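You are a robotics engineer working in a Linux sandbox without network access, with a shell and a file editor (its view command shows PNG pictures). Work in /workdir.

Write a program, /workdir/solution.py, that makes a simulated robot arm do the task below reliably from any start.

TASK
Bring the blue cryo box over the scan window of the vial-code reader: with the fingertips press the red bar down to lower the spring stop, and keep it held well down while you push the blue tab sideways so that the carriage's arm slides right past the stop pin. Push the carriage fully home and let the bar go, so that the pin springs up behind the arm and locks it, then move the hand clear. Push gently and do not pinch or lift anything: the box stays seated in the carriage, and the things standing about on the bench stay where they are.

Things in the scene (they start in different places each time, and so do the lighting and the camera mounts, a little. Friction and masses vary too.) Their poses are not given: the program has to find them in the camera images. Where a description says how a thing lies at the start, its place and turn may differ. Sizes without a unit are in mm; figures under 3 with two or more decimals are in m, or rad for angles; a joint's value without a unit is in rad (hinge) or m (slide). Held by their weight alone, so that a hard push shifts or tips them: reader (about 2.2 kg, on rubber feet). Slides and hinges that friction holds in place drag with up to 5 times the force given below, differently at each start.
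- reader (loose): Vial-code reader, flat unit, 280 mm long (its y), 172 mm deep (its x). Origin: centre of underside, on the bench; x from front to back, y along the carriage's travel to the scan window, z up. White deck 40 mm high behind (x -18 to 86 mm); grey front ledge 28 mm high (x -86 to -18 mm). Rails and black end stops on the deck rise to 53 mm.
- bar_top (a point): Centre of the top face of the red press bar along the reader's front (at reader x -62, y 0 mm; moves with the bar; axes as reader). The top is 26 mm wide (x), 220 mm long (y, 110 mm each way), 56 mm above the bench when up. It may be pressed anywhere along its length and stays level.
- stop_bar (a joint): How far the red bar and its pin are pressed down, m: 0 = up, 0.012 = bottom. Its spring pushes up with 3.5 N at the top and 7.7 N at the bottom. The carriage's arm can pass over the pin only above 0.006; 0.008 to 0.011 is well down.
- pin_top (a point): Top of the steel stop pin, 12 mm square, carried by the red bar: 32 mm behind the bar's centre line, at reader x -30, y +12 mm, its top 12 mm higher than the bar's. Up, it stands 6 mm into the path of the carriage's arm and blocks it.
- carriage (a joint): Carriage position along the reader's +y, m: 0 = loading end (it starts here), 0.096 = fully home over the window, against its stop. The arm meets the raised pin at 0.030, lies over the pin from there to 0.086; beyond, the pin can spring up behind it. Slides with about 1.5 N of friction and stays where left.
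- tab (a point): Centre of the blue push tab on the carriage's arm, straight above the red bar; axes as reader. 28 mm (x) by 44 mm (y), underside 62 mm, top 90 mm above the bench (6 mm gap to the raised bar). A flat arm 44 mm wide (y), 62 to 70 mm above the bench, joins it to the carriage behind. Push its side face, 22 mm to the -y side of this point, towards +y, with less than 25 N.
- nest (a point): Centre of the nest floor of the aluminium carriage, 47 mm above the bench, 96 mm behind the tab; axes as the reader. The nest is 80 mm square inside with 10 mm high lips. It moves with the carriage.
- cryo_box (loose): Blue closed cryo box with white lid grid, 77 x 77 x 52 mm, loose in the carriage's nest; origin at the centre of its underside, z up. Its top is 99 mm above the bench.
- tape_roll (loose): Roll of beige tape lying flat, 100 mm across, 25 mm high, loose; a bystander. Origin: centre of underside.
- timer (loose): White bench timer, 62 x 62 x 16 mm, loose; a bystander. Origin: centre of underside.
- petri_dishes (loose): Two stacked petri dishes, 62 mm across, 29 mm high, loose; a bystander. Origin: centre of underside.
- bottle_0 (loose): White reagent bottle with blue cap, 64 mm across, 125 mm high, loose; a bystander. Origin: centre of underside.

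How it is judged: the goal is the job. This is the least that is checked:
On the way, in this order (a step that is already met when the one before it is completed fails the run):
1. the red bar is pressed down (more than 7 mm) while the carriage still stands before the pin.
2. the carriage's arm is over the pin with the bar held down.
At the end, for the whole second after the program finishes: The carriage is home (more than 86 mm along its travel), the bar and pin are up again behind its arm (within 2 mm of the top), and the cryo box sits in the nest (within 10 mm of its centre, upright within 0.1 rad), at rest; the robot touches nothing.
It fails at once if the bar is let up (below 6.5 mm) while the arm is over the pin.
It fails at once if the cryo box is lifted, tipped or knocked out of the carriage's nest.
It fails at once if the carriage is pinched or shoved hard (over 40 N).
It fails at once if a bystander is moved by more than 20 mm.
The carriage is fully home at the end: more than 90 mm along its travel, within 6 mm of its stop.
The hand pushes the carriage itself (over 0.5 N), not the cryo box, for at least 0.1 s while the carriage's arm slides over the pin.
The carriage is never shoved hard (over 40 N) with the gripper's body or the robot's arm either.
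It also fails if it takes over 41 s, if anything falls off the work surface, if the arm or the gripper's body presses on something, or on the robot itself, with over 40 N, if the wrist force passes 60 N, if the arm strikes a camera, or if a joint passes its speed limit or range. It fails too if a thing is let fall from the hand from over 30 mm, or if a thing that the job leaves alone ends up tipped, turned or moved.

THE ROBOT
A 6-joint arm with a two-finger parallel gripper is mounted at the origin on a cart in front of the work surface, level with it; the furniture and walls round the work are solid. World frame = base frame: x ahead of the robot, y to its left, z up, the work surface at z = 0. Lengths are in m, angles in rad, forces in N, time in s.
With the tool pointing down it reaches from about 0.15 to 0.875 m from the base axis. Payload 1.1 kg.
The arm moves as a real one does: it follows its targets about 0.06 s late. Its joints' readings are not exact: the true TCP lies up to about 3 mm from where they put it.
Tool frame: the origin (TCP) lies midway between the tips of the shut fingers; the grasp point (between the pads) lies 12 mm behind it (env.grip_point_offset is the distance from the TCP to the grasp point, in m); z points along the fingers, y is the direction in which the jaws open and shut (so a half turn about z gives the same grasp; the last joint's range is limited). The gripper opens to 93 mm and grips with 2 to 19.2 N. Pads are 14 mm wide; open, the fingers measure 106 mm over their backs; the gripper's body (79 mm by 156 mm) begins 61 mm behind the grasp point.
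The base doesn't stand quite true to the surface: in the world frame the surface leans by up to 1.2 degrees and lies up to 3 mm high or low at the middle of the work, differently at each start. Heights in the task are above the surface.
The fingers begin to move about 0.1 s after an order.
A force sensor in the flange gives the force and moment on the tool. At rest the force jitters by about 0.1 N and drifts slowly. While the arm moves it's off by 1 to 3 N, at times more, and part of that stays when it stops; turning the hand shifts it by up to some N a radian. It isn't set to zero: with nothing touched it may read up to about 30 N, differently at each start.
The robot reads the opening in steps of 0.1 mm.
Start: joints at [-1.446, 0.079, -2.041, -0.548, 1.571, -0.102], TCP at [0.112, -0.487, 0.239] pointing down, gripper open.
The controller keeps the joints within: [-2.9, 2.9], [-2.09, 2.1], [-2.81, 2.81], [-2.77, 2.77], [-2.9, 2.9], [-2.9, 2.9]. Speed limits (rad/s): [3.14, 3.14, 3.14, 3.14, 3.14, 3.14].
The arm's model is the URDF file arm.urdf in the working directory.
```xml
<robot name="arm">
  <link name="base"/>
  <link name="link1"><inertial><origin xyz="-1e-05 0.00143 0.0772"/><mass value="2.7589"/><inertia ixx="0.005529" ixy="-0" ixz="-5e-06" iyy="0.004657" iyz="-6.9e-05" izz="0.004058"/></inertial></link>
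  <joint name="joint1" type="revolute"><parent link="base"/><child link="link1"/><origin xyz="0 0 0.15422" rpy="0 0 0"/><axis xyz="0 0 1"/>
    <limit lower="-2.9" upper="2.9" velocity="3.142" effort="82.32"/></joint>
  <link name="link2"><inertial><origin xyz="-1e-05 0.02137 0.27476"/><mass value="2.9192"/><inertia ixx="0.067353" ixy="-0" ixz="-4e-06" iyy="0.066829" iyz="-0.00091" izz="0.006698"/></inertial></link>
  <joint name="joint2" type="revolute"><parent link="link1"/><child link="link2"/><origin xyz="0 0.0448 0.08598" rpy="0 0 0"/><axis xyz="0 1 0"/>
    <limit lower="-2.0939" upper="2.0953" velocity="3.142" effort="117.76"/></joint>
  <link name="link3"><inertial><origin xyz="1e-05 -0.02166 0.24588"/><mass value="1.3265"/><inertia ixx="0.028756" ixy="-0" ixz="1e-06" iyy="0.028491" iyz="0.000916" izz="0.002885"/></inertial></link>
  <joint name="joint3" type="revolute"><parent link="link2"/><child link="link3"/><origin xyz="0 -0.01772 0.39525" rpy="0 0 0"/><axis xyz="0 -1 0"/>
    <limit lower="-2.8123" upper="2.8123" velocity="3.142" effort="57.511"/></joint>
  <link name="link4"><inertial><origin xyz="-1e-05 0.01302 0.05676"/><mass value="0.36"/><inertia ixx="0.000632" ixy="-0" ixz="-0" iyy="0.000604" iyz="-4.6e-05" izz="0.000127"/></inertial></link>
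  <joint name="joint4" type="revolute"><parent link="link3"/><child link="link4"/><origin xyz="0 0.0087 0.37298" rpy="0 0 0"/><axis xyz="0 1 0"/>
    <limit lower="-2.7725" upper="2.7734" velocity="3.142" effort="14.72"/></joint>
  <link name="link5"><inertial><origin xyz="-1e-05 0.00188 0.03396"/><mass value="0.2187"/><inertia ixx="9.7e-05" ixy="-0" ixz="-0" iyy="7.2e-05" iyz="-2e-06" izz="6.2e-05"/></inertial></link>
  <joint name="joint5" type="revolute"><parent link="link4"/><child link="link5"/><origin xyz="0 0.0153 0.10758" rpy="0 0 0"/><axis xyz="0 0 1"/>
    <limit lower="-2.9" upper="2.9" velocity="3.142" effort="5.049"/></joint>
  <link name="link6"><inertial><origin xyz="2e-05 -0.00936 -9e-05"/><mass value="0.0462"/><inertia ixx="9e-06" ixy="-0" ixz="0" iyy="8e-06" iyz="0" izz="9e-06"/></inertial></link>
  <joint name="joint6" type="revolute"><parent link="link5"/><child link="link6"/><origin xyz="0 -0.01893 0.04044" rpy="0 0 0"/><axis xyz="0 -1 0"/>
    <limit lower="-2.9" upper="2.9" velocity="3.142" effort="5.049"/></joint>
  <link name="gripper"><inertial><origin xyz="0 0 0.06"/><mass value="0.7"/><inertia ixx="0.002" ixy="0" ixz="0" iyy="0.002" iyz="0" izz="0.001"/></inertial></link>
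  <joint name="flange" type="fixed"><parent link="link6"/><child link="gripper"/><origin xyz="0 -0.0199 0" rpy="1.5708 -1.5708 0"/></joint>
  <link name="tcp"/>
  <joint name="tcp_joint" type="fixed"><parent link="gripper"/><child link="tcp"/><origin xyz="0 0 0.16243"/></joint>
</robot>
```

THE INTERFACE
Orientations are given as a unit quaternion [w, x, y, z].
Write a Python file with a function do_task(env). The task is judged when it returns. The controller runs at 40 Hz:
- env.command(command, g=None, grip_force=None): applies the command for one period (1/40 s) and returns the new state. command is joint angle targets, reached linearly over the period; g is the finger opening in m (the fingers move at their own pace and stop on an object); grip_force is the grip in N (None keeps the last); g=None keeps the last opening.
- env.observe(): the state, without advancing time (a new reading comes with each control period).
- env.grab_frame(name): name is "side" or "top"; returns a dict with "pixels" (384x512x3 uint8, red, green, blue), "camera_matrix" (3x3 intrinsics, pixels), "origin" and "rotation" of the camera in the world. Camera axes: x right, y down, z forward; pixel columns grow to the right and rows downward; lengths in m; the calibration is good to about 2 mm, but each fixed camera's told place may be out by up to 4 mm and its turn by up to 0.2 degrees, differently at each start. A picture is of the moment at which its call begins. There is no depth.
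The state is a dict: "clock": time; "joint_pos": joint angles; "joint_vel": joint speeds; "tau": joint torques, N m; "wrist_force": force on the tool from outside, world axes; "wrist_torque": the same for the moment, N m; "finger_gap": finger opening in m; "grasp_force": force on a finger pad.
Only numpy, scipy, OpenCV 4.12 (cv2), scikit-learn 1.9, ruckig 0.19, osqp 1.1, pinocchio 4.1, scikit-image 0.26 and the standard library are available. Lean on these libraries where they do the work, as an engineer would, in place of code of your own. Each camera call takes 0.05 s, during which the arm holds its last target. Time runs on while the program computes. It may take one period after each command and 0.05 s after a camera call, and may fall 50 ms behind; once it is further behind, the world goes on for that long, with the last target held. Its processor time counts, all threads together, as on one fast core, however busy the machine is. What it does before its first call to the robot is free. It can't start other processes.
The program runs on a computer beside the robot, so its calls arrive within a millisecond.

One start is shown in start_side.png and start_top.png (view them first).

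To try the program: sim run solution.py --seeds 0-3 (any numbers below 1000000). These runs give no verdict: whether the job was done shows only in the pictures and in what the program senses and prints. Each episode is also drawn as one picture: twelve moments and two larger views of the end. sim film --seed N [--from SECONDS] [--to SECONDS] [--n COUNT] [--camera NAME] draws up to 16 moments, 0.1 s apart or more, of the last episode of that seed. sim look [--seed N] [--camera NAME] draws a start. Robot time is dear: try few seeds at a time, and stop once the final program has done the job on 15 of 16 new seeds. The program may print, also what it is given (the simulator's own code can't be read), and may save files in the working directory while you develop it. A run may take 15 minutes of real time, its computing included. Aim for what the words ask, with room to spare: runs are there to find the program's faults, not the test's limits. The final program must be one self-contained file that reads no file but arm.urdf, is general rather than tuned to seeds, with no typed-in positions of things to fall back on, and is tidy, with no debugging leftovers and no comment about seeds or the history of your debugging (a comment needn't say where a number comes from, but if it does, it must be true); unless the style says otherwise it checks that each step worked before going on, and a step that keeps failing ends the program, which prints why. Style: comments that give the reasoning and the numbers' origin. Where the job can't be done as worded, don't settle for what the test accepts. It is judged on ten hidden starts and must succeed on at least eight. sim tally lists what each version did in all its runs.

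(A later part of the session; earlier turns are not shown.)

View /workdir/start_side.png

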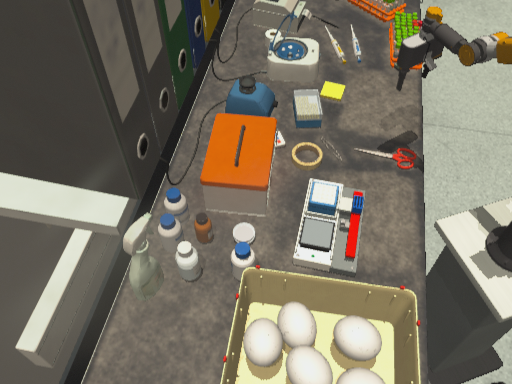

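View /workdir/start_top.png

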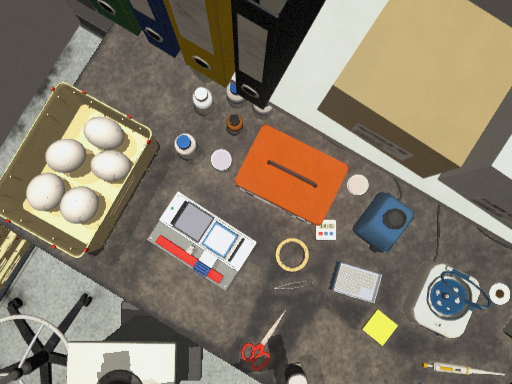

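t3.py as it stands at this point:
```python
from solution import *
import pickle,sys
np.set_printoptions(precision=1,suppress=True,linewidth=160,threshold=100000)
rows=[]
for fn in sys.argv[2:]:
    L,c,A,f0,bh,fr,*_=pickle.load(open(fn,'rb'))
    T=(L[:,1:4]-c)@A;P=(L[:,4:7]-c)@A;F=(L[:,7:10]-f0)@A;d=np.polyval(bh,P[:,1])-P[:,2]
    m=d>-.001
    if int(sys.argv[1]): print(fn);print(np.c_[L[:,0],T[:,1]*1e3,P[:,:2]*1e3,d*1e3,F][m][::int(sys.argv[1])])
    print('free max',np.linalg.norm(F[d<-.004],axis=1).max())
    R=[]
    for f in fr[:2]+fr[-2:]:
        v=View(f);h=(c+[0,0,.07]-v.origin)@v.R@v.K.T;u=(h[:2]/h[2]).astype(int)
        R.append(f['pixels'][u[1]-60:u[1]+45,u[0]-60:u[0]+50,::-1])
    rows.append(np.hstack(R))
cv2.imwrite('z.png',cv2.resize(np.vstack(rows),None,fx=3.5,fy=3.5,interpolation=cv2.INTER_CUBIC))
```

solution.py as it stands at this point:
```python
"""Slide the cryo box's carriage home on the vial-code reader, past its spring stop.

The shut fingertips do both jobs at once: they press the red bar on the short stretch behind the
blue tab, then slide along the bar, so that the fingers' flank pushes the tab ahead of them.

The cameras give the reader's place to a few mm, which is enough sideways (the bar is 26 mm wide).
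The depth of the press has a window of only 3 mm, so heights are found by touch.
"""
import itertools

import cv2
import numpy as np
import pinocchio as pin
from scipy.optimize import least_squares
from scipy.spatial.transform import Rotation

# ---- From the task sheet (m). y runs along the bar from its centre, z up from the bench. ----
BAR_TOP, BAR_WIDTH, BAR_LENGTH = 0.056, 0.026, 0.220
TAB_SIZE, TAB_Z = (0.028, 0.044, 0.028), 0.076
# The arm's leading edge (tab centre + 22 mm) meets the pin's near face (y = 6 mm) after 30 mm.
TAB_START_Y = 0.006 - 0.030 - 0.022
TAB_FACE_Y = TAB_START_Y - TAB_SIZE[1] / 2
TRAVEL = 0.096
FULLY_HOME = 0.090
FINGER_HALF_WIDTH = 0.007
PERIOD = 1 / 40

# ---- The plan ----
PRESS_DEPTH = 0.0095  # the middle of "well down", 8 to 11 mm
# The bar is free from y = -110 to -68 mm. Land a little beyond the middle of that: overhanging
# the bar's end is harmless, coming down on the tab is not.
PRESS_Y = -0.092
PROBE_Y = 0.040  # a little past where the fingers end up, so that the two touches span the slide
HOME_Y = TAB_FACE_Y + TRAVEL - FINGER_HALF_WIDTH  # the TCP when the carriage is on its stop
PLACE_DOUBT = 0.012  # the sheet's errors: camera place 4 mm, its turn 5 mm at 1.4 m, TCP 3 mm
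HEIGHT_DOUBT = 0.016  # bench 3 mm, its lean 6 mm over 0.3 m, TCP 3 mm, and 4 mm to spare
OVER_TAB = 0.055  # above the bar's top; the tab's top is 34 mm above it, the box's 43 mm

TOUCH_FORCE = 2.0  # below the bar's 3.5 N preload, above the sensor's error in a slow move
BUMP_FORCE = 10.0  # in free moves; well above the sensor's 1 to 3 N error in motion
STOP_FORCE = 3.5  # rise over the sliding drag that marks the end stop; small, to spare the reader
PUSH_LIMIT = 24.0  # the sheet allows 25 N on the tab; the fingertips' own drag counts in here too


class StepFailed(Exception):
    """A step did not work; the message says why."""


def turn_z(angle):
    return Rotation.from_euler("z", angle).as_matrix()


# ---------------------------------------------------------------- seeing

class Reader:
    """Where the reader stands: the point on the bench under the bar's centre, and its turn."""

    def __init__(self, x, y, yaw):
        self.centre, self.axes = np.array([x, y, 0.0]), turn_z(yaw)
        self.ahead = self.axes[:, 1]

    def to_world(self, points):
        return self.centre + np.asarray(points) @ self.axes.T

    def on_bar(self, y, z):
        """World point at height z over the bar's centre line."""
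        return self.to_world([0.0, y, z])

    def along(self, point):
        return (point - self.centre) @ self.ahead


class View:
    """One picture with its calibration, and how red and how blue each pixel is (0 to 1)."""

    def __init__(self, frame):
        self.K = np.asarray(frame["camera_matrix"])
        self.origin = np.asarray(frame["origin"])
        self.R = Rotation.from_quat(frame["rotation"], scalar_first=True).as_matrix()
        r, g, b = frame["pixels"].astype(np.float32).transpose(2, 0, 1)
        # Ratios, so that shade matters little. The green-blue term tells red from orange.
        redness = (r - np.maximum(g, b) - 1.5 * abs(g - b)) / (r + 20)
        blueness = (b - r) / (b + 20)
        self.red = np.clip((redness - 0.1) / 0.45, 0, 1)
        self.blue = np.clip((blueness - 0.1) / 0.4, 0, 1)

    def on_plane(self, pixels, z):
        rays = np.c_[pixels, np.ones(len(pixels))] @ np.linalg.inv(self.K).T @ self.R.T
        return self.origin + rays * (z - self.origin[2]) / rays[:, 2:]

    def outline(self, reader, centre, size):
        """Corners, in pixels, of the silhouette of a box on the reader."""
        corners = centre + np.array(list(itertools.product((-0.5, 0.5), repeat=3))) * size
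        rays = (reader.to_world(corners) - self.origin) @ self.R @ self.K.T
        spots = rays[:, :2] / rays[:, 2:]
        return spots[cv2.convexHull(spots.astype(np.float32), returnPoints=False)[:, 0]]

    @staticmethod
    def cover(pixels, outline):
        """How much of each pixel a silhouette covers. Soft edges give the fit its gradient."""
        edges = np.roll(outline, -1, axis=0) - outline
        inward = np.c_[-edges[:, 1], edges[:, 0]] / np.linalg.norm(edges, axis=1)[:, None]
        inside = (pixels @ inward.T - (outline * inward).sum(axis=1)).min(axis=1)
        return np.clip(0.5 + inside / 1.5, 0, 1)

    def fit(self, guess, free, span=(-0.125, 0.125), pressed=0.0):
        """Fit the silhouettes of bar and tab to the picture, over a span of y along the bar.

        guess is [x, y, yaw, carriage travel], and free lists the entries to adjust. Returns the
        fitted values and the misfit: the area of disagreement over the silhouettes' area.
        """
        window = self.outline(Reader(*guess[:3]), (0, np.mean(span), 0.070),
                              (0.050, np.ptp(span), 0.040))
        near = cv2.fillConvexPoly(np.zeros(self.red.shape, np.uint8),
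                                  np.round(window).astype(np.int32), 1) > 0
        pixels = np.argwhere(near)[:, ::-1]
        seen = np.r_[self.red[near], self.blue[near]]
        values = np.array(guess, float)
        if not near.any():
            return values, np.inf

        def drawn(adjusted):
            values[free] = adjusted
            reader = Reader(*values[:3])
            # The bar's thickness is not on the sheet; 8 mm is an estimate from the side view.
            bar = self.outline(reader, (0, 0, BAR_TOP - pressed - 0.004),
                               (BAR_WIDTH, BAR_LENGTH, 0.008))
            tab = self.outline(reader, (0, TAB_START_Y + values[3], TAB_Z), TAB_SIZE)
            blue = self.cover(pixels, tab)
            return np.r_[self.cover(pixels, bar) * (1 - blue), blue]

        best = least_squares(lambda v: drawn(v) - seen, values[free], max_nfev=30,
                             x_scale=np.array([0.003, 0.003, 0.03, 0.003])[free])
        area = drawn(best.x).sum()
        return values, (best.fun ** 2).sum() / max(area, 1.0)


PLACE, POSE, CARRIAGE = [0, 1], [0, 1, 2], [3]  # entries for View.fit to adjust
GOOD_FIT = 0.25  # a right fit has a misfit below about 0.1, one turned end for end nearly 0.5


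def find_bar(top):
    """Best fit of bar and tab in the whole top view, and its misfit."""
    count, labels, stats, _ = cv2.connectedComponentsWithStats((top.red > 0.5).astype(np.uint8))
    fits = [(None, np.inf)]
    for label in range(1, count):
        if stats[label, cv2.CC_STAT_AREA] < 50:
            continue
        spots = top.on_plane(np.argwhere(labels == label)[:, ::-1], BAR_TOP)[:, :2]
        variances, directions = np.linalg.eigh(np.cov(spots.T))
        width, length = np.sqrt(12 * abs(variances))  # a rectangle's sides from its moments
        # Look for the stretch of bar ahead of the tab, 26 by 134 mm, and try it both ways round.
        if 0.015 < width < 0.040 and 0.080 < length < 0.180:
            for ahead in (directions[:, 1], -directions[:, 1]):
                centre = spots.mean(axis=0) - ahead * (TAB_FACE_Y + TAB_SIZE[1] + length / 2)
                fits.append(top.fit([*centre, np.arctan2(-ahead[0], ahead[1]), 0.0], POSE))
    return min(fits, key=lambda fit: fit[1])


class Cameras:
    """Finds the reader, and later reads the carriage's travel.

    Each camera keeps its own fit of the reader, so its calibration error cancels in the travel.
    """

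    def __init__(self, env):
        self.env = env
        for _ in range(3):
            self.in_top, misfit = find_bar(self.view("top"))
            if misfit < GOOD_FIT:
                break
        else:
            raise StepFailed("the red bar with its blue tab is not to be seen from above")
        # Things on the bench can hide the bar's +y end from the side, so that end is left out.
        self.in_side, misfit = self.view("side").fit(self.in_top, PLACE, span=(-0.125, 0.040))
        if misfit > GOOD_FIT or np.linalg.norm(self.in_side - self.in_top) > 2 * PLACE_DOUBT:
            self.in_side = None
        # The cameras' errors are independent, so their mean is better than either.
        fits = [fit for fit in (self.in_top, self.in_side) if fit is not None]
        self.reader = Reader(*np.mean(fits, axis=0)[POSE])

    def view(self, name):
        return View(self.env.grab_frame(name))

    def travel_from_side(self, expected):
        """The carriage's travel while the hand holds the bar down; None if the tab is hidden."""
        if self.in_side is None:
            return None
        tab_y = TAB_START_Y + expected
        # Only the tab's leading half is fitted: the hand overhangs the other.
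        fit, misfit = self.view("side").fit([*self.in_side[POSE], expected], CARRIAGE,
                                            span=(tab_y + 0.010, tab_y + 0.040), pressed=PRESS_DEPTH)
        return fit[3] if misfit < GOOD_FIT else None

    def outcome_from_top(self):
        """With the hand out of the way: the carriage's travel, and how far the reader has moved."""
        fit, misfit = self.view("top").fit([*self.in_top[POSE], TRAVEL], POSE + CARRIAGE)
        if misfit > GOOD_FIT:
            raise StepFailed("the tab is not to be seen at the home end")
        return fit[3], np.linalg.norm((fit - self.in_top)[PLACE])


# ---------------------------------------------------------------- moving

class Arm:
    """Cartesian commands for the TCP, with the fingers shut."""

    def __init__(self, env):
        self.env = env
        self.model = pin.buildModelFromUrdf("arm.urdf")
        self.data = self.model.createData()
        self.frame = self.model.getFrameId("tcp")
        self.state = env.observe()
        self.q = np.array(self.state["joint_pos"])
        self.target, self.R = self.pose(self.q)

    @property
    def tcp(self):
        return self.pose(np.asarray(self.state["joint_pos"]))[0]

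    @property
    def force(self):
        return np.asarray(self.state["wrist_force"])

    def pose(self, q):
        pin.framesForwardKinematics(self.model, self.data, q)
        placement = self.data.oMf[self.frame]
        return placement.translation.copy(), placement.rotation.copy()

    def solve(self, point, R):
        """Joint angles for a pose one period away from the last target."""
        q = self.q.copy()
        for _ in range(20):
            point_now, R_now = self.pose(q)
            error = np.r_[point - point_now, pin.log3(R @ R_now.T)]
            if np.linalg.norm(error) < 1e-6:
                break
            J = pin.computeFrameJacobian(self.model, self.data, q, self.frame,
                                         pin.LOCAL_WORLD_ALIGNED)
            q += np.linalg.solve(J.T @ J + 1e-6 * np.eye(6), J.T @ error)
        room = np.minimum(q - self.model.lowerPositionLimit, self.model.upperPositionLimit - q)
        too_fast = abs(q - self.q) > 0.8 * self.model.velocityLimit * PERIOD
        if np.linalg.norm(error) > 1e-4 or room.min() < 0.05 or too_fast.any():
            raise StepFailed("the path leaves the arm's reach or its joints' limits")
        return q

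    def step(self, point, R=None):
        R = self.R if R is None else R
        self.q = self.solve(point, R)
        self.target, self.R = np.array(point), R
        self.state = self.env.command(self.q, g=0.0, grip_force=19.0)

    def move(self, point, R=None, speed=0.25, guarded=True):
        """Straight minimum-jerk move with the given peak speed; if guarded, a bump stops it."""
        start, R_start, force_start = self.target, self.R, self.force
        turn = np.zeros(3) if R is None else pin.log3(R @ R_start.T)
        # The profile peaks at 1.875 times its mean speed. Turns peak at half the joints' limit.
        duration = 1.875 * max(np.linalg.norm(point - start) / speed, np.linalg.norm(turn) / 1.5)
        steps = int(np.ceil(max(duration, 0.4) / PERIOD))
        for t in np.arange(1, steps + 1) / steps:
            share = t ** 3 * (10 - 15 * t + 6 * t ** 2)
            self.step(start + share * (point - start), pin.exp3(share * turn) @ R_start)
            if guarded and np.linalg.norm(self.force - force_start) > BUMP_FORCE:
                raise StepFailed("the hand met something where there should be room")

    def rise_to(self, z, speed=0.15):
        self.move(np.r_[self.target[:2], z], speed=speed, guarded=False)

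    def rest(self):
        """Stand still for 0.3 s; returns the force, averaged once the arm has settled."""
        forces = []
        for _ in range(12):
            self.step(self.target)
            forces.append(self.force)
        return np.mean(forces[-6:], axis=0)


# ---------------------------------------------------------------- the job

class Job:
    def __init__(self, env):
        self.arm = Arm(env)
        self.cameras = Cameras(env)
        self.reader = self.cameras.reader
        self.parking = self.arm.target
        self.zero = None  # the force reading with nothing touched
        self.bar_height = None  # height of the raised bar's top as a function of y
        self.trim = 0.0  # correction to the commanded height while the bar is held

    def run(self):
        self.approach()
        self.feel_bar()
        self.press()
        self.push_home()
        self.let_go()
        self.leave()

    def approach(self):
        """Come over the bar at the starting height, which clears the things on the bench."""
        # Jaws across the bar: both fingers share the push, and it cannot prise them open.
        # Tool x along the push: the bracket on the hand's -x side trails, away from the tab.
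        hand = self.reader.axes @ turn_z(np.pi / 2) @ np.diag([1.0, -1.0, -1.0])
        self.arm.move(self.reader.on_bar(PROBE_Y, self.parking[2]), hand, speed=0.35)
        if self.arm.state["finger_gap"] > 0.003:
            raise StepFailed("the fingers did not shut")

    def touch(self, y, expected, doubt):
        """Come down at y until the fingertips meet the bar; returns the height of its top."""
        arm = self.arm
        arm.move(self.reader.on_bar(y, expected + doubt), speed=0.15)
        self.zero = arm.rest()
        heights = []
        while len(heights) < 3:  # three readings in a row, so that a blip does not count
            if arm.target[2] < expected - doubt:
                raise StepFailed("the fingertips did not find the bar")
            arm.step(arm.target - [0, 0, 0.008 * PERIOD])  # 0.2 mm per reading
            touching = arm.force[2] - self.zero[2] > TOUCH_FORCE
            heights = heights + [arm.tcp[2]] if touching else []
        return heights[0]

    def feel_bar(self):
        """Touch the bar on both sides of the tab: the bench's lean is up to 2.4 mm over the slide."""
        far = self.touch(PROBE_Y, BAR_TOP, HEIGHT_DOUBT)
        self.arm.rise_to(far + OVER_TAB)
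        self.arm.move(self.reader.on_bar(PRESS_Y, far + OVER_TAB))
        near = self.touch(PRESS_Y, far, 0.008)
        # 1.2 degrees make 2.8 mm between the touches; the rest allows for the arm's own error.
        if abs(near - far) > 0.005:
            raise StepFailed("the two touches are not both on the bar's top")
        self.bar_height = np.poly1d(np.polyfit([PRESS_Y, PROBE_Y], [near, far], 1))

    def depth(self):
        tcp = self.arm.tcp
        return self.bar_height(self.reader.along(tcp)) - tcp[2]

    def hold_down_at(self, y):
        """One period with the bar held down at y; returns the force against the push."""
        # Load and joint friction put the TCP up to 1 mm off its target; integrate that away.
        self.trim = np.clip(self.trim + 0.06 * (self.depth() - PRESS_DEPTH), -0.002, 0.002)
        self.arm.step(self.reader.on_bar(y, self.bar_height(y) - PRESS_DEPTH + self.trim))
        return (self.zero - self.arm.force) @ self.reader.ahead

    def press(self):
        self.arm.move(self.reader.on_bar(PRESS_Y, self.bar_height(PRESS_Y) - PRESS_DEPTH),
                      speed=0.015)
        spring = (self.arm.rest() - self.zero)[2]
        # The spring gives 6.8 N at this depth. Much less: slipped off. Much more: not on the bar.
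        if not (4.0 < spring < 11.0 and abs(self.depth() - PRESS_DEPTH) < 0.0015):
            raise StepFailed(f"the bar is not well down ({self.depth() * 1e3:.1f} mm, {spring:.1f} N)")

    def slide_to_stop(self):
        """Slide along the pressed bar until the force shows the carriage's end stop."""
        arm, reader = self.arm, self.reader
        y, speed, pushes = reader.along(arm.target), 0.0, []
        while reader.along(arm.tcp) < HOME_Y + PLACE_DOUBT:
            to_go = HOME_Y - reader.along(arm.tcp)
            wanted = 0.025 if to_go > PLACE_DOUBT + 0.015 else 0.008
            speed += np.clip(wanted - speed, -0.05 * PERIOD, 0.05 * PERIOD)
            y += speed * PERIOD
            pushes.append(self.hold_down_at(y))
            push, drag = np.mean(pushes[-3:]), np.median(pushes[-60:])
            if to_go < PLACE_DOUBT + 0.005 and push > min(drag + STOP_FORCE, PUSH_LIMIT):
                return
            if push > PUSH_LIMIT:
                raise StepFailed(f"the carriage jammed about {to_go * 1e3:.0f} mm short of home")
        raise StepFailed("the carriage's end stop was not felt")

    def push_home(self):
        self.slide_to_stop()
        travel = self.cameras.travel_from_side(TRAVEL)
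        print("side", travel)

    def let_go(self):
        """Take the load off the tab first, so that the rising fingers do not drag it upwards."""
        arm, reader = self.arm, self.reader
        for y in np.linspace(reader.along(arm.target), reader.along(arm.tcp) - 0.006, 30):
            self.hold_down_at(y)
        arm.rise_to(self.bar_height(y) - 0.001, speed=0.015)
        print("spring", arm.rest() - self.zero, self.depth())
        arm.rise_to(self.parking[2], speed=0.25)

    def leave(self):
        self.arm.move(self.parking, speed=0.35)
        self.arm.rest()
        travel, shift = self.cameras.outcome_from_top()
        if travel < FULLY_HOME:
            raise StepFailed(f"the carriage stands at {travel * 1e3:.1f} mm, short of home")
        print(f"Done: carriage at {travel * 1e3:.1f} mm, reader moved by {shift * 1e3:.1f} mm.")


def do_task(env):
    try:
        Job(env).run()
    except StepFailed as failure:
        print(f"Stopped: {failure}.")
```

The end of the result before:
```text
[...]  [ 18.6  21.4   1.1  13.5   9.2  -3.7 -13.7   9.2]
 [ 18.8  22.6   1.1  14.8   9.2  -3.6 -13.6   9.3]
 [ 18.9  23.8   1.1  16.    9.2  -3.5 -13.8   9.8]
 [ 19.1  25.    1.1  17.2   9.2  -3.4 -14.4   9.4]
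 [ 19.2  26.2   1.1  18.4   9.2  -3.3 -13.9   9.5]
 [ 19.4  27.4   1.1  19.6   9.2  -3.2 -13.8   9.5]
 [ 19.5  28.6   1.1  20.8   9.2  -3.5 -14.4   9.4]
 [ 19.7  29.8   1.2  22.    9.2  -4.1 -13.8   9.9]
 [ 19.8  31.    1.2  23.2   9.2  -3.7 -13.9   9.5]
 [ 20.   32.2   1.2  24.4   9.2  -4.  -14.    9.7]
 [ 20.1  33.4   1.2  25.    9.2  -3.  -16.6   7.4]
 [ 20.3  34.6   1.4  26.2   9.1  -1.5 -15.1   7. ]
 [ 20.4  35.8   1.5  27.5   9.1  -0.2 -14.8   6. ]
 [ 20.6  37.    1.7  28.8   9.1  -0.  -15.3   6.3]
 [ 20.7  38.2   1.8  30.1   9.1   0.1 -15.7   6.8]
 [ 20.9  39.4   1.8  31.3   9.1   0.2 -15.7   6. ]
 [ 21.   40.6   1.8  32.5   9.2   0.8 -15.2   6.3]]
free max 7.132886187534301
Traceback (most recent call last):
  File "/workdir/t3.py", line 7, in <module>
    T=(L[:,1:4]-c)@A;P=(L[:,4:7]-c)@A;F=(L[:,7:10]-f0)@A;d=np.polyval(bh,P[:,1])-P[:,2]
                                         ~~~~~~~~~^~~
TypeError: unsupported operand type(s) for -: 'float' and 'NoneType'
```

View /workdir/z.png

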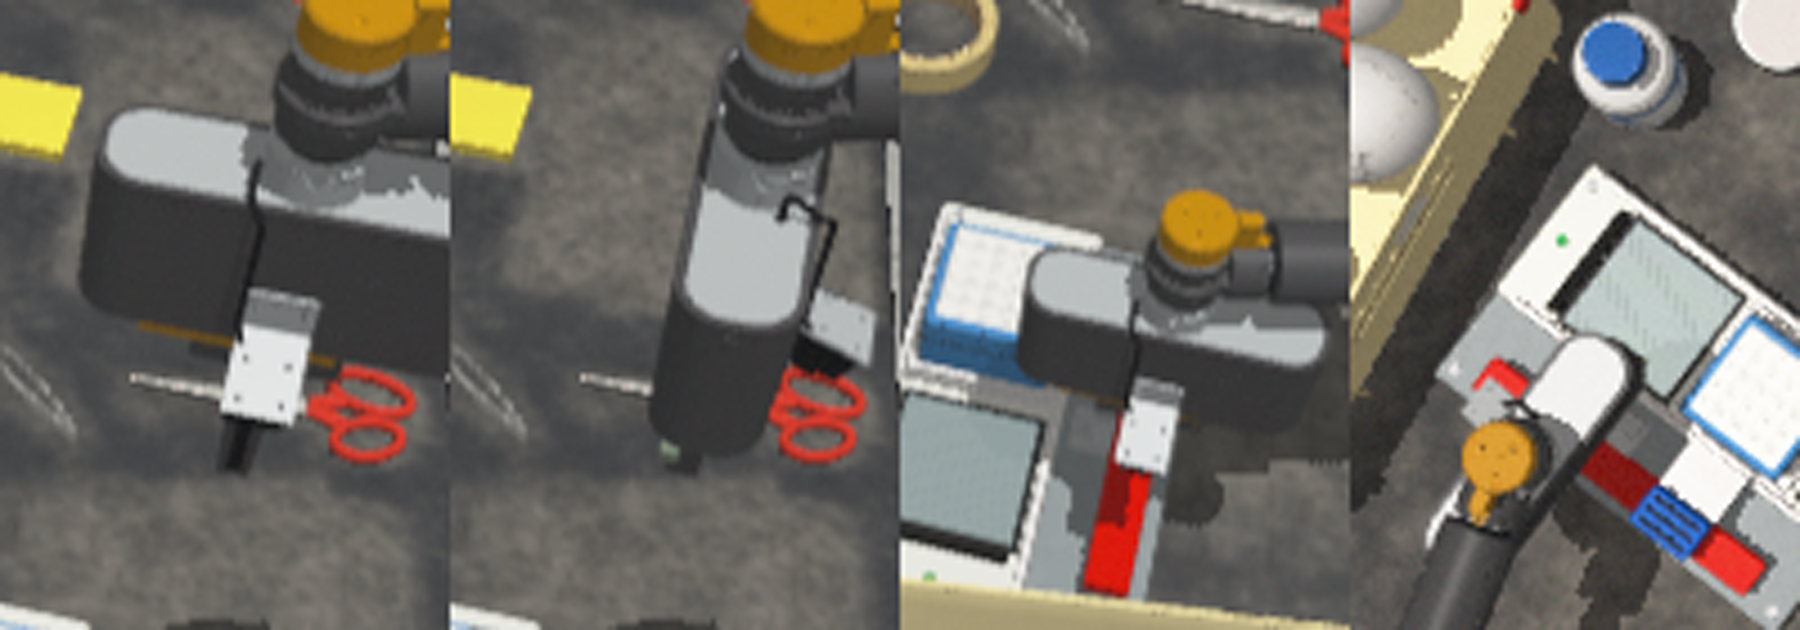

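```bash
cd /workdir; python - <<'E'
import pickle,numpy as np
np.set_printoptions(precision=2,suppress=True,linewidth=160)
L=pickle.load(open('data/r44115.pkl','rb'))[0];print(np.c_[L[:,0],L[:,7:10]-L[0,7:10]][::10])
E
sed 's/^BUMP_FORCE = 10.0/BUMP_FORCE = 18.0/' solution.py > e2.py; cat >> e2.py <<'E'
def do_task(env):
    np.set_printoptions(precision=1,suppress=True)
    j=Job(env);j.approach();a=j.arm;r=j.reader;R0=a.R;z=BAR_TOP+.004
    for roll,pitch in ((-10,0),(-20,0),(-32,0),(0,15)):
        R=pin.exp3(r.axes@np.radians([pitch,roll,0]))@R0
        a.move(r.on_bar(.04,z+.014),R)
        z=j.touch(.04,z,.007); j.bar_height=np.poly1d([z])
        a.move(r.on_bar(.04,z-PRESS_DEPTH),speed=.025);F=[]
        for y in np.linspace(.04,.07,50): j.hold_down_at(y);F.append((a.force-j.zero)@r.axes)
        print(roll,pitch,round(z*1e3,1),np.mean(F[25:],0),j.depth())
        a.rise_to(z+.014,.06)
E
sim run e2.py --seeds 1
```

```text
[[ 0.12  0.    0.    0.  ]
 [ 0.38 -0.88  0.13  0.47]
 [ 0.62 -1.56 -0.07 -0.47]
 [ 0.88 -2.22  0.07 -0.62]
 [ 1.12 -3.26  0.35 -0.15]
 [ 1.38 -4.86  0.2  -1.62]
 [ 1.62 -5.68 -1.19  0.79]
 [ 1.88 -6.13 -4.02 -0.37]
 [ 2.12 -7.38 -5.26 -0.53]
 [ 2.38 -7.19 -6.86 -0.39]
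 [ 2.62 -5.8  -7.59 -0.51]]
seed 1: stopped at 18.72 s: the program stopped with an error, or used up its computing time (18.72 s)
  peaks (forces smoothed over 0.04 s; joint_speed as a share of its limit): {'wrist_N': 9.15, 'joint_speed': 0.6}
  printed:
    Traceback (most recent call last):
      File "/workdir/e2.py", line 401, in do_task
        a.move(r.on_bar(.04,z+.014),R)
        ~~~~~~^^^^^^^^^^^^^^^^^^^^^^^^
      File "/workdir/e2.py", line 262, in move
        self.step(start + share * (point - start), pin.exp3(share * turn) @ R_start)
        ~~~~~~~~~^^^^^^^^^^^^^^^^^^^^^^^^^^^^^^^^^^^^^^^^^^^^^^^^^^^^^^^^^^^^^^^^^^^
      File "/workdir/e2.py", line 249, in step
        self.q = self.solve(point, R)
                 ~~~~~~~~~~^^^^^^^^^^
      File "/workdir/e2.py", line 244, in solve
        raise StepFailed("the path leaves the arm's reach or its joints' limits")
    program.StepFailed: the path leaves the arm's reach or its joints' limits
    -10 0 61.4 [ 0.2 -7.   5.8] 0.009447493842578425
    -20 0 62.3 [-0.  -6.4  6.2] 0.008916621431957733
    -32 0 63.4 [-0.1 -7.2  5.6] 0.009366903458545267
seed 1 drawn, picture: /workdir/pics/film_12_1.png
1 run
```

```bash
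cd /workdir; python - <<'E'
s=open('solution.py').read()
s='''"""Slide the cryo box's carriage home on the vial-code reader, past its spring stop.

The shut fingertips press the red bar on the short stretch behind the blue tab. Then the jaws open
along the bar: the rear fingertip stands still and holds the bar down while the front finger pushes
the tab. Sliding the shut hand instead would add the fingertips' drag (7 N measured) to the
carriage's (up to 7.5 N), and the reader can slip on its feet at 15 N. The jaws open less far than
the carriage travels, so a short stroke comes first, after which the rear finger is drawn along.

The cameras give the reader's place to a few mm, which is enough sideways (the bar is 26 mm wide).
The depth of the press has a window of only 3 mm, so the bar's height is found by touch.
"""
'''+s[s.index('import itertools'):]
a=s.index('FINGER_HALF_WIDTH = ');b=s.index('class StepFailed')
s=s[:a]+'''PERIOD = 1 / 40

# ---- The plan ----
PRESS_DEPTH = 0.0095  # the middle of "well down", 8 to 11 mm
FINGER_THICKNESS = 0.010  # about, at the height where the tapered finger meets the tab
# The bar is free from y = -110 to -68 mm. This leaves 14 mm between finger and tab, and 18 mm
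# before the rear fingertip would miss the bar's end.
PRESS_Y = -0.092
# The jaws' line rises ahead by twice the bench's greatest lean, so the front fingertip clears the bar.
JAW_TILT = np.radians(2.4)
FIRST_STROKE = 0.038  # 14 mm to the tab, then 24 mm of travel, which leaves 72 mm
FULL_STROKE = 0.090  # the jaws open to 93 mm
PLACE_DOUBT = 0.012  # the sheet's errors: camera place 4 mm, its turn 5 mm at 1.4 m, TCP 3 mm
HEIGHT_DOUBT = 0.016  # bench 3 mm, its lean 6 mm over 0.3 m, TCP 3 mm, and 4 mm to spare

JAW_FORCE = 19.0
TOUCH_FORCE = 2.0  # below the bar's 3.5 N preload, above the sensor's error in a slow move
BUMP_FORCE = 10.0  # in free moves; well above the sensor's 1 to 3 N error in motion
PUSH_LIMIT = 9.0  # net push on the reader in a stroke; well short of what makes it slip


'''+s[b:]
s=s.replace('"""Cartesian commands for the TCP, with the fingers shut."""','"""Cartesian commands for the TCP; each one also sends the jaws\' ordered opening."""')
s=s.replace('''        self.target, self.R = self.pose(self.q)
''','''        self.target, self.R = self.pose(self.q)
        self.opening = 0.0
''')
s=s.replace('''    def pose(self, q):''','''    @property
    def gap(self):
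        return self.state["finger_gap"]

    def pose(self, q):''')
s=s.replace('g=0.0, grip_force=19.0','g=self.opening, grip_force=JAW_FORCE')
s=s.replace('start, R_start, force_start = self.target, self.R, self.force','start, R_start, forces = self.target, self.R, [self.force] * 12')
s=s.replace('''            if guarded and np.linalg.norm(self.force - force_start) > BUMP_FORCE:''','''            # Turning the hand shifts the sensor's zero, so compare with 0.3 s ago, not the start.
            forces.append(self.force)
            if guarded and np.linalg.norm(forces[-1] - forces[-13]) > BUMP_FORCE:''')
a=s.index('class Job')
s=s[:a]+'''class Job:
    def __init__(self, env):
        self.arm = Arm(env)
        self.cameras = Cameras(env)
        self.reader = self.cameras.reader
        self.parking = self.arm.target
        # Jaws along the bar, and the bracket on the hand's -x side facing away from the cryo box.
        tilted = self.reader.axes @ Rotation.from_euler("x", JAW_TILT).as_matrix()
        self.hand = tilted @ np.diag([1.0, -1.0, -1.0])
        self.jaw_line = tilted[:, 1]
        self.zero = None  # the force reading with nothing touched
        self.bar_top = None  # height of the raised bar, as felt
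        self.trim = 0.0  # correction to the commanded height while the bar is held

    def run(self):
        self.approach()
        self.touch()
        self.press()
        self.push_home()
        self.let_go()
        self.leave()

    def rear_tip(self):
        return self.arm.tcp - self.jaw_line * self.arm.gap / 2

    def depth(self):
        return self.bar_top - self.rear_tip()[2]

    def travel(self):
        """The carriage's travel, going by the front finger."""
        return self.reader.along(self.arm.tcp) + self.arm.gap / 2 + FINGER_THICKNESS - TAB_FACE_Y

    def approach(self):
        """Cross at the starting height, which clears the things on the bench, then come down."""
        self.arm.move(self.reader.on_bar(PRESS_Y, self.parking[2]), self.hand, speed=0.3)
        if self.arm.gap > 0.003:
            raise StepFailed("the fingers did not shut")
        self.arm.move(self.reader.on_bar(PRESS_Y, TAB_Z + TAB_SIZE[2] / 2 + HEIGHT_DOUBT))
        self.arm.move(self.reader.on_bar(PRESS_Y, BAR_TOP + HEIGHT_DOUBT), speed=0.05)

    def touch(self):
        """Creep down until the fingertips meet the bar, and note its height."""
        arm = self.arm
        self.zero = arm.rest()
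        heights = []
        while len(heights) < 5:  # several readings in a row, so that a blip does not count
            if arm.target[2] < BAR_TOP - HEIGHT_DOUBT:
                raise StepFailed("the fingertips did not find the bar")
            arm.step(arm.target - [0, 0, 0.008 * PERIOD])  # 0.2 mm per reading
            touching = arm.force[2] - self.zero[2] > TOUCH_FORCE
            heights = heights + [arm.tcp[2]] if touching else []
        self.bar_top = heights[0]

    def press(self):
        self.arm.move(self.reader.on_bar(PRESS_Y, self.bar_top - PRESS_DEPTH), speed=0.015)
        spring = (self.arm.rest() - self.zero)[2]
        # The spring gives 6.8 N at this depth. Much less: slipped off. Much more: not on the bar.
        if not (4.0 < spring < 11.0 and abs(self.depth() - PRESS_DEPTH) < 0.0015):
            raise StepFailed(f"the bar is not well down ({self.depth() * 1e3:.1f} mm, {spring:.1f} N)")

    def hold_down_at(self, y):
        """One period with the rear fingertip holding the bar down at y, whatever the jaws do."""
        # Load and joint friction put the TCP up to 1 mm off its target; integrate that away.
        self.trim = np.clip(self.trim + 0.06 * (self.depth() - PRESS_DEPTH), -0.002, 0.002)
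        tip = self.reader.on_bar(y, self.bar_top - PRESS_DEPTH + self.trim)
        self.arm.step(tip + self.jaw_line * self.arm.gap / 2)

    def stroke(self, opening):
        """Open the jaws from the standing rear fingertip; True if the carriage came to a stop."""
        arm = self.arm
        y = self.reader.along(self.rear_tip())
        while arm.opening < opening:
            near_home = self.travel() > TRAVEL - PLACE_DOUBT
            arm.opening += (0.010 if near_home else 0.020) * PERIOD
            self.hold_down_at(y)
            if near_home and (self.zero - arm.force) @ self.reader.ahead > PUSH_LIMIT:
                return True
        return False

    def gather(self, opening):
        """Draw the rear fingertip along the pressed bar towards the front finger."""
        arm = self.arm
        front_y = self.reader.along(arm.tcp) + arm.gap / 2
        arm.opening = arm.gap
        for _ in range(int((arm.gap - opening) / (0.025 * PERIOD)) + 12):
            arm.opening = max(arm.opening - 0.025 * PERIOD, opening)
            self.hold_down_at(front_y - arm.gap)

    def push_home(self):
        self.stroke(FIRST_STROKE)
        self.gather(0.0)
        print(self.stroke(FULL_STROKE))
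        print("side", self.cameras.travel_from_side(TRAVEL), self.travel())

    def let_go(self):
        """Take the front finger off the tab first, so that it does not drag the tab upwards."""
        arm = self.arm
        y = self.reader.along(self.rear_tip())
        for arm.opening in np.linspace(arm.gap, arm.gap - 0.008, 30):
            self.hold_down_at(y)
        arm.rise_to(arm.target[2] + PRESS_DEPTH - 0.001, speed=0.015)
        print("spring", arm.rest() - self.zero, self.depth())
        arm.rise_to(self.parking[2], speed=0.25)

'''+s[s.index('    def leave'):]
open('solution.py','w').write(s)
w=open('wrap.txt').read()
w=w.replace("st['wrist_force']]","st['wrist_force'],arm.opening,st['finger_gap'],st['grasp_force']]").replace("j.bar_height.c if j.bar_height is not None else None","j.bar_top").replace("None if j.bar_height is None else j.bar_height.c","j.bar_top")
open('wrap.txt','w').write(w)
t=open('t3.py').read()
t=t.replace("d=np.polyval(bh,P[:,1])-P[:,2]","g=L[:,11];d=bh-P[:,2]+g/2*np.sin(JAW_TILT)").replace("T[:,1]*1e3,P[:,:2]*1e3,d*1e3,F]","L[:,10:12]*1e3,(P[:,1]-g/2)*1e3,(P[:,1]+g/2+FINGER_THICKNESS-TAB_FACE_Y)*1e3,d*1e3,F,L[:,12]]")
open('t3.py','w').write(t)
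E
rm data/r*.pkl; cat solution.py wrap.txt > dev.py; sim run dev.py --seeds 1; echo "t order gap rear travel depth F grasp"; python t3.py 4 data/r*.pkl
```

View /workdir/z.png

```text
seed 1: ran (23.6 s)
  peaks (forces smoothed over 0.04 s; joint_speed as a share of its limit): {'wrist_N': 10.78, 'joint_speed': 0.24}
  printed:
    True
    side 0.09491997183976186 0.09928214514473382
    spring [ 0.50215735 -2.76247668  3.68475259] 0.002702212622805636
    Done: carriage at 96.3 mm, reader moved by 0.2 mm.
    log 42773 0.061116019995089255
seed 1 drawn, picture: /workdir/pics/film_13_1.png
1 run
t order gap rear travel depth F grasp
data/r42773.pkl
[[  6.1   0.    0.4 -92.1 -13.7  -0.9   0.2   0.1   0.4   0. ]
 [  6.2   0.    0.4 -92.2 -13.7  -0.1  -0.3   0.5   1.3   0.4]
 [  6.3   0.    0.4 -92.2 -13.8   0.4  -1.7   1.7   3.4   1.5]
 [  6.4   0.    0.4 -92.2 -13.8   1.   -1.4   1.7   3.8   1.6]
 [  6.5   0.    0.4 -92.2 -13.8   1.2  -1.4   1.3   3.7   1.7]
 [  6.6   0.    0.4 -92.3 -13.8   1.6  -1.5   2.1   4.1   1.7]
 [  6.7   0.    0.4 -92.2 -13.8   2.6  -1.6   1.4   4.7   1.9]
 [  6.8   0.    0.4 -92.2 -13.8   3.9  -1.7   2.    4.9   2.1]
 [  6.9   0.    0.4 -92.2 -13.8   5.4  -1.7   2.1   5.1   2.4]
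 [  7.    0.    0.4 -92.3 -13.8   6.8  -1.8   1.8   6.    2.6]
 [  7.1   0.    0.4 -92.3 -13.9   8.   -2.2   1.8   6.6   2.8]
 [  7.2   0.    0.4 -92.3 -13.9   8.9  -2.3   1.5   6.3   3. ]
 [  7.3   0.    0.4 -92.3 -13.9   9.3  -2.5   1.7   6.6   3. ]
 [  7.4   0.    0.4 -92.3 -13.8   9.3  -2.8   1.6   6.6   3. ]
 [  7.5   0.    0.4 -92.3 -13.9   9.3  -2.7   1.8   6.4   3. ]
 [  7.6   0.    0.4 -92.3 -13.9   9.3  -2.5   2.    6.6   3. ]
 [  7.7   1.    0.4 -92.3 -13.9   9.3  -2.5   1.7   6.5   3. ]
 [  7.8   3.    0.6 -92.3 -13.7   9.3  -2.6   3.1   6.9   3. ]
 [  7.9   5.    2.2 -92.4 -12.2   9.7  -1.8   3.9   6.6   3.1]
 [  8.    7.    4.2 -92.4 -10.2  10.1  -1.3   4.1   6.8   3.2]
 [  8.1   9.    6.3 -92.4  -8.1  10.5  -0.6   3.8   7.1   3.2]
 [  8.2  11.    8.3 -92.4  -6.1  10.7  -0.9   3.8   6.7   3.1]
 [  8.3  13.   10.2 -92.4  -4.2  10.4  -0.8   3.7   6.5   3. ]
 [  8.4  15.   12.2 -92.4  -2.2  10.2  -1.    3.4   6.1   3. ]
 [  8.5  17.   14.2 -92.4  -0.2  10.   -1.    3.7   5.9   3. ]
 [  8.6  19.   16.2 -92.4   1.8   9.9  -0.7   3.6   6.2   2.9]
 [  8.7  21.   18.1 -92.9   3.2   9.7   1.9  -1.6   0.1   6.3]
 [  8.8  23.   20.1 -93.4   4.8   9.7   2.6  -1.8  -0.4   6.3]
 [  8.9  25.   22.2 -93.3   6.8   9.3   2.2  -1.9  -1.    6.2]
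 [  9.   27.   24.2 -93.3   8.8   8.9   2.6  -2.4  -1.6   6.1]
 [  9.1  29.   26.2 -93.3  10.9   8.8   2.3  -2.6  -1.6   6.1]
 [  9.2  31.   28.1 -93.3  12.8   8.8   2.6  -2.5  -1.    6.2]
 [  9.3  33.   30.1 -93.3  14.8   8.9   1.8  -2.4  -1.2   6.3]
 [  9.4  35.   32.1 -93.3  16.8   8.9   1.5  -2.6  -1.5   6.3]
 [  9.5  37.   34.1 -93.3  18.8   9.    1.5  -2.9  -1.1   6.3]
 [  9.6  33.9  36.1 -93.3  20.8   9.2   0.6  -1.    0.5   6.3]
 [  9.7  31.4  35.3 -93.6  19.7   8.7  -1.7  -2.1   5.5   2.7]
 [  9.8  28.9  32.4 -93.   17.4   8.   -1.9  -4.4   5.6   2.6]
 [  9.9  26.4  29.9 -91.8  16.1   7.6  -1.3  -4.5   5.2   2.5]
 [ 10.   23.9  27.3 -89.7  15.7   7.6  -0.6  -5.1   5.4   2.7]
 [ 10.1  21.4  24.9 -87.3  15.6   7.8   0.   -4.8   6.1   2.8]
 [ 10.2  18.9  22.4 -84.9  15.5   8.1   0.5  -5.4   5.6   2.8]
 [ 10.3  16.4  19.9 -82.5  15.5   8.3   0.5  -5.5   6.2   2.9]
 [ 10.4  13.9  17.4 -80.   15.4   8.6   0.6  -5.1   6.3   2.9]
 [ 10.5  11.4  14.9 -77.4  15.5   8.8   0.4  -5.    6.2   2.9]
 [ 10.6   8.9  12.4 -74.9  15.5   8.7   1.   -5.3   5.5   2.9]
 [ 10.7   6.4   9.9 -72.4  15.4   8.7   0.7  -5.5   5.6   2.9]
 [ 10.8   3.9   7.4 -70.   15.4   8.7   0.5  -5.1   6.    2.9]
 [ 10.9   1.4   4.9 -67.5  15.4   8.7   0.9  -5.4   5.8   2.9]
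 [ 11.    0.    2.4 -64.8  15.6   8.8   0.8  -4.9   5.9   2.9]
 [ 11.1   0.    0.4 -62.6  15.8   8.8   0.8  -5.1   5.5   2.9]
 [ 11.2   0.    0.4 -61.9  16.6   8.8   0.4  -5.7   5.8   2.9]
 [ 11.3   1.    0.4 -61.9  16.5   8.8   0.1  -2.8   5.8   2.8]
 [ 11.4   3.    0.7 -62.1  16.6   9.    0.8   0.3   6.    3. ]
 [ 11.5   5.    2.3 -62.2  18.1   9.3  -0.1   2.6   6.    3. ]
 [ 11.6   7.    4.2 -62.2  20.    9.7   0.2   2.    6.    3.1]
 [ 11.7   9.    6.1 -62.8  21.4   9.8   1.2  -2.5   3.8   6.3]
 [ 11.8  11.    8.2 -63.3  22.8  10.    0.9  -1.6   5.9   6.5]
 [ 11.9  13.   10.2 -63.4  24.8  10.    2.8  -2.5   4.2   6.5]
 [ 12.   15.   12.2 -63.4  26.8  10.1   4.9  -3.5   2.9   6.5]
 [ 12.1  17.   14.1 -63.3  28.8  10.1   6.3  -4.2   1.7   6.5]
 [ 12.2  19.   16.1 -63.3  30.8  10.1   6.1  -4.1   1.4   6.4]
 [ 12.3  21.   18.1 -63.3  32.8  10.1   6.7  -4.6   0.4   6.3]
 [ 12.4  23.   20.1 -63.3  34.8  10.    6.4  -4.7   0.3   6.3]
 [ 12.5  25.   22.2 -63.3  36.9  10.    6.4  -4.6   0.2   6.3]
 [ 12.6  27.   24.2 -63.3  38.9   9.9   6.5  -4.3  -0.2   6.3]
 [ 12.7  29.   26.2 -63.3  40.9   9.8   6.2  -4.5  -0.3   6.2]
 [ 12.8  31.   28.2 -63.3  42.9   9.8   6.2  -4.2  -0.5   6.2]
 [ 12.9  33.   30.2 -63.3  44.9   9.7   6.8  -4.5  -0.7   6.2]
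 [ 13.   35.   32.1 -63.3  46.8   9.7   6.4  -4.7  -0.6   6.3]
 [ 13.1  37.   34.1 -63.3  48.9   9.7   6.8  -4.3  -0.7   6.2]
 [ 13.2  39.   36.1 -63.3  50.8   9.6   6.5  -4.6  -0.9   6.2]
 [ 13.3  41.   38.2 -63.3  52.9   9.6   7.1  -4.2  -1.4   6.3]
 [ 13.4  43.   40.2 -63.3  54.8   9.6   6.9  -4.5  -1.1   6.2]
 [ 13.5  45.   42.2 -63.3  56.9   9.6   7.   -4.2  -1.4   6.3]
 [ 13.6  47.   44.2 -63.3  58.9   9.5   7.   -4.2  -1.1   6.2]
 [ 13.7  49.   46.1 -63.3  60.8   9.5   6.5  -3.9  -1.3   6.3]
 [ 13.8  51.   48.1 -63.3  62.8   9.5   6.9  -3.9  -1.9   6.2]
 [ 13.9  53.   50.1 -63.3  64.8   9.5   6.4  -3.7  -1.8   6.3]
 [ 14.   55.   52.2 -63.3  66.8   9.5   6.7  -4.3  -1.6   6.2]
 [ 14.1  57.   54.2 -63.3  68.8   9.5   6.7  -3.8  -1.3   6.3]
 [ 14.2  59.   56.2 -63.3  70.8   9.5   6.5  -3.7  -0.8   6.2]
 [ 14.3  61.   58.2 -63.3  72.9   9.5   6.5  -3.8  -1.3   6.4]
 [ 14.4  63.   60.2 -63.4  74.9   9.5   6.3  -4.   -1.4   6.2]
 [ 14.5  65.   62.1 -63.3  76.8   9.5   5.8  -3.7  -1.4   6.2]
 [ 14.6  67.   64.1 -63.3  78.8   9.5   6.6  -3.6  -1.8   6.3]
 [ 14.7  69.   66.1 -63.3  80.8   9.5   6.2  -3.7  -0.9   6.2]
 [ 14.8  71.   68.2 -63.3  82.8   9.5   6.4  -4.   -0.8   6.2]
 [ 14.9  72.8  70.2 -63.3  84.9   9.5   6.1  -3.7  -1.2   6.3]
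 [ 15.   73.8  72.1 -63.3  86.7   9.5   6.5  -4.7  -1.4   6.2]
 [ 15.1  74.8  73.2 -63.3  88.    9.4   5.8  -5.1  -0.6   6.2]
 [ 15.2  75.8  74.3 -63.3  89.    9.4   6.2  -4.8  -1.4   6.3]
 [ 15.3  76.8  75.3 -63.3  90.    9.4   6.3  -4.7  -1.6   6.4]
 [ 15.4  77.8  76.3 -63.3  91.    9.4   6.5  -4.8  -1.2   6.4]
 [ 15.5  78.8  77.3 -63.3  92.    9.4   6.1  -4.6  -1.3   6.4]
 [ 15.6  79.8  78.2 -63.3  92.9   9.4   6.2  -4.8  -1.8   6.4]
 [ 15.7  80.8  79.3 -63.3  94.    9.5   5.9  -4.8  -1.4   6.4]
 [ 15.8  81.8  80.2 -63.3  95.    9.5   6.   -4.2  -1.9   6.4]
 [ 15.9  82.8  81.3 -63.3  96.    9.5   5.6  -4.2  -1.8   6.3]
 [ 16.   83.8  82.3 -63.3  96.9   9.5   5.2  -4.4  -0.9   6.3]
 [ 16.1  84.8  83.3 -63.3  98.    9.5   5.6  -4.6  -1.3   6.3]
 [ 16.2  85.8  84.3 -63.3  99.    9.5   5.3  -4.5  -1.    6.3]
 [ 16.3  86.8  85.2 -63.9  99.3   9.4   6.3  -6.9  -2.2   8.7]
 [ 16.5  86.   86.7 -65.2  99.6   9.4   5.   -9.2  -2.1  10. ]
 [ 16.6  84.9  86.7 -65.4  99.3   9.3   0.6  -2.9   5.8   3.1]
 [ 16.7  83.8  85.3 -65.1  98.2   9.2   0.4  -5.    5.8   2.8]
 [ 16.8  82.7  84.2 -65.1  97.1   9.    0.7  -4.8   5.7   2.8]
 [ 16.9  81.6  83.1 -65.1  96.    8.8   0.2  -4.5   5.6   2.7]
 [ 17.   80.4  82.  -65.1  94.9   8.6   0.1  -4.5   5.5   2.7]
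 [ 17.1  79.3  80.9 -65.1  93.8   8.6  -0.   -4.4   5.8   2.9]
 [ 17.2  78.2  79.8 -65.1  92.7   8.8   0.   -3.8   6.    2.9]
 [ 17.3  78.   78.7 -65.1  91.6   8.9  -0.2  -4.8   6.3   2.8]
 [ 17.4  78.   78.1 -64.9  91.2   8.9   0.2  -4.6   5.6   2.8]
 [ 17.5  78.   78.  -64.9  91.2   8.9   0.3  -4.8   6.2   2.9]
 [ 17.6  78.   78.  -64.7  91.3   8.7   1.1  -4.5   5.4   2.7]
 [ 17.7  78.   78.  -64.6  91.4   7.7   1.2  -4.3   4.9   2.5]
 [ 17.8  78.   78.  -64.2  91.8   6.5   1.4  -3.5   4.6   2.3]
 [ 17.9  78.   78.  -63.8  92.3   5.4   1.7  -3.7   4.5   2.1]
 [ 18.   78.   78.  -63.5  92.5   4.3   1.2  -3.4   4.    2. ]
 [ 18.1  78.   78.  -63.4  92.6   3.4   1.3  -2.9   3.8   1.8]
 [ 18.2  78.   78.  -63.4  92.6   2.9   1.3  -3.5   3.5   1.7]
 [ 18.3  78.   78.  -63.4  92.6   2.7   1.3  -3.5   3.4   1.7]
 [ 18.4  78.   78.  -63.4  92.6   2.7   1.   -3.4   3.8   1.7]
 [ 18.5  78.   78.  -63.4  92.6   2.7   0.8  -3.    3.8   1.8]
 [ 18.6  78.   78.  -63.4  92.6   2.7   0.8  -2.5   3.5   1.8]
 [ 18.7  78.   78.  -63.4  92.6   2.6   0.9  -2.8   3.1   1.7]
 [ 18.8  78.   78.  -63.4  92.6   1.    1.2  -2.4   2.1   1.4]]
free max 4.520498682939615
```

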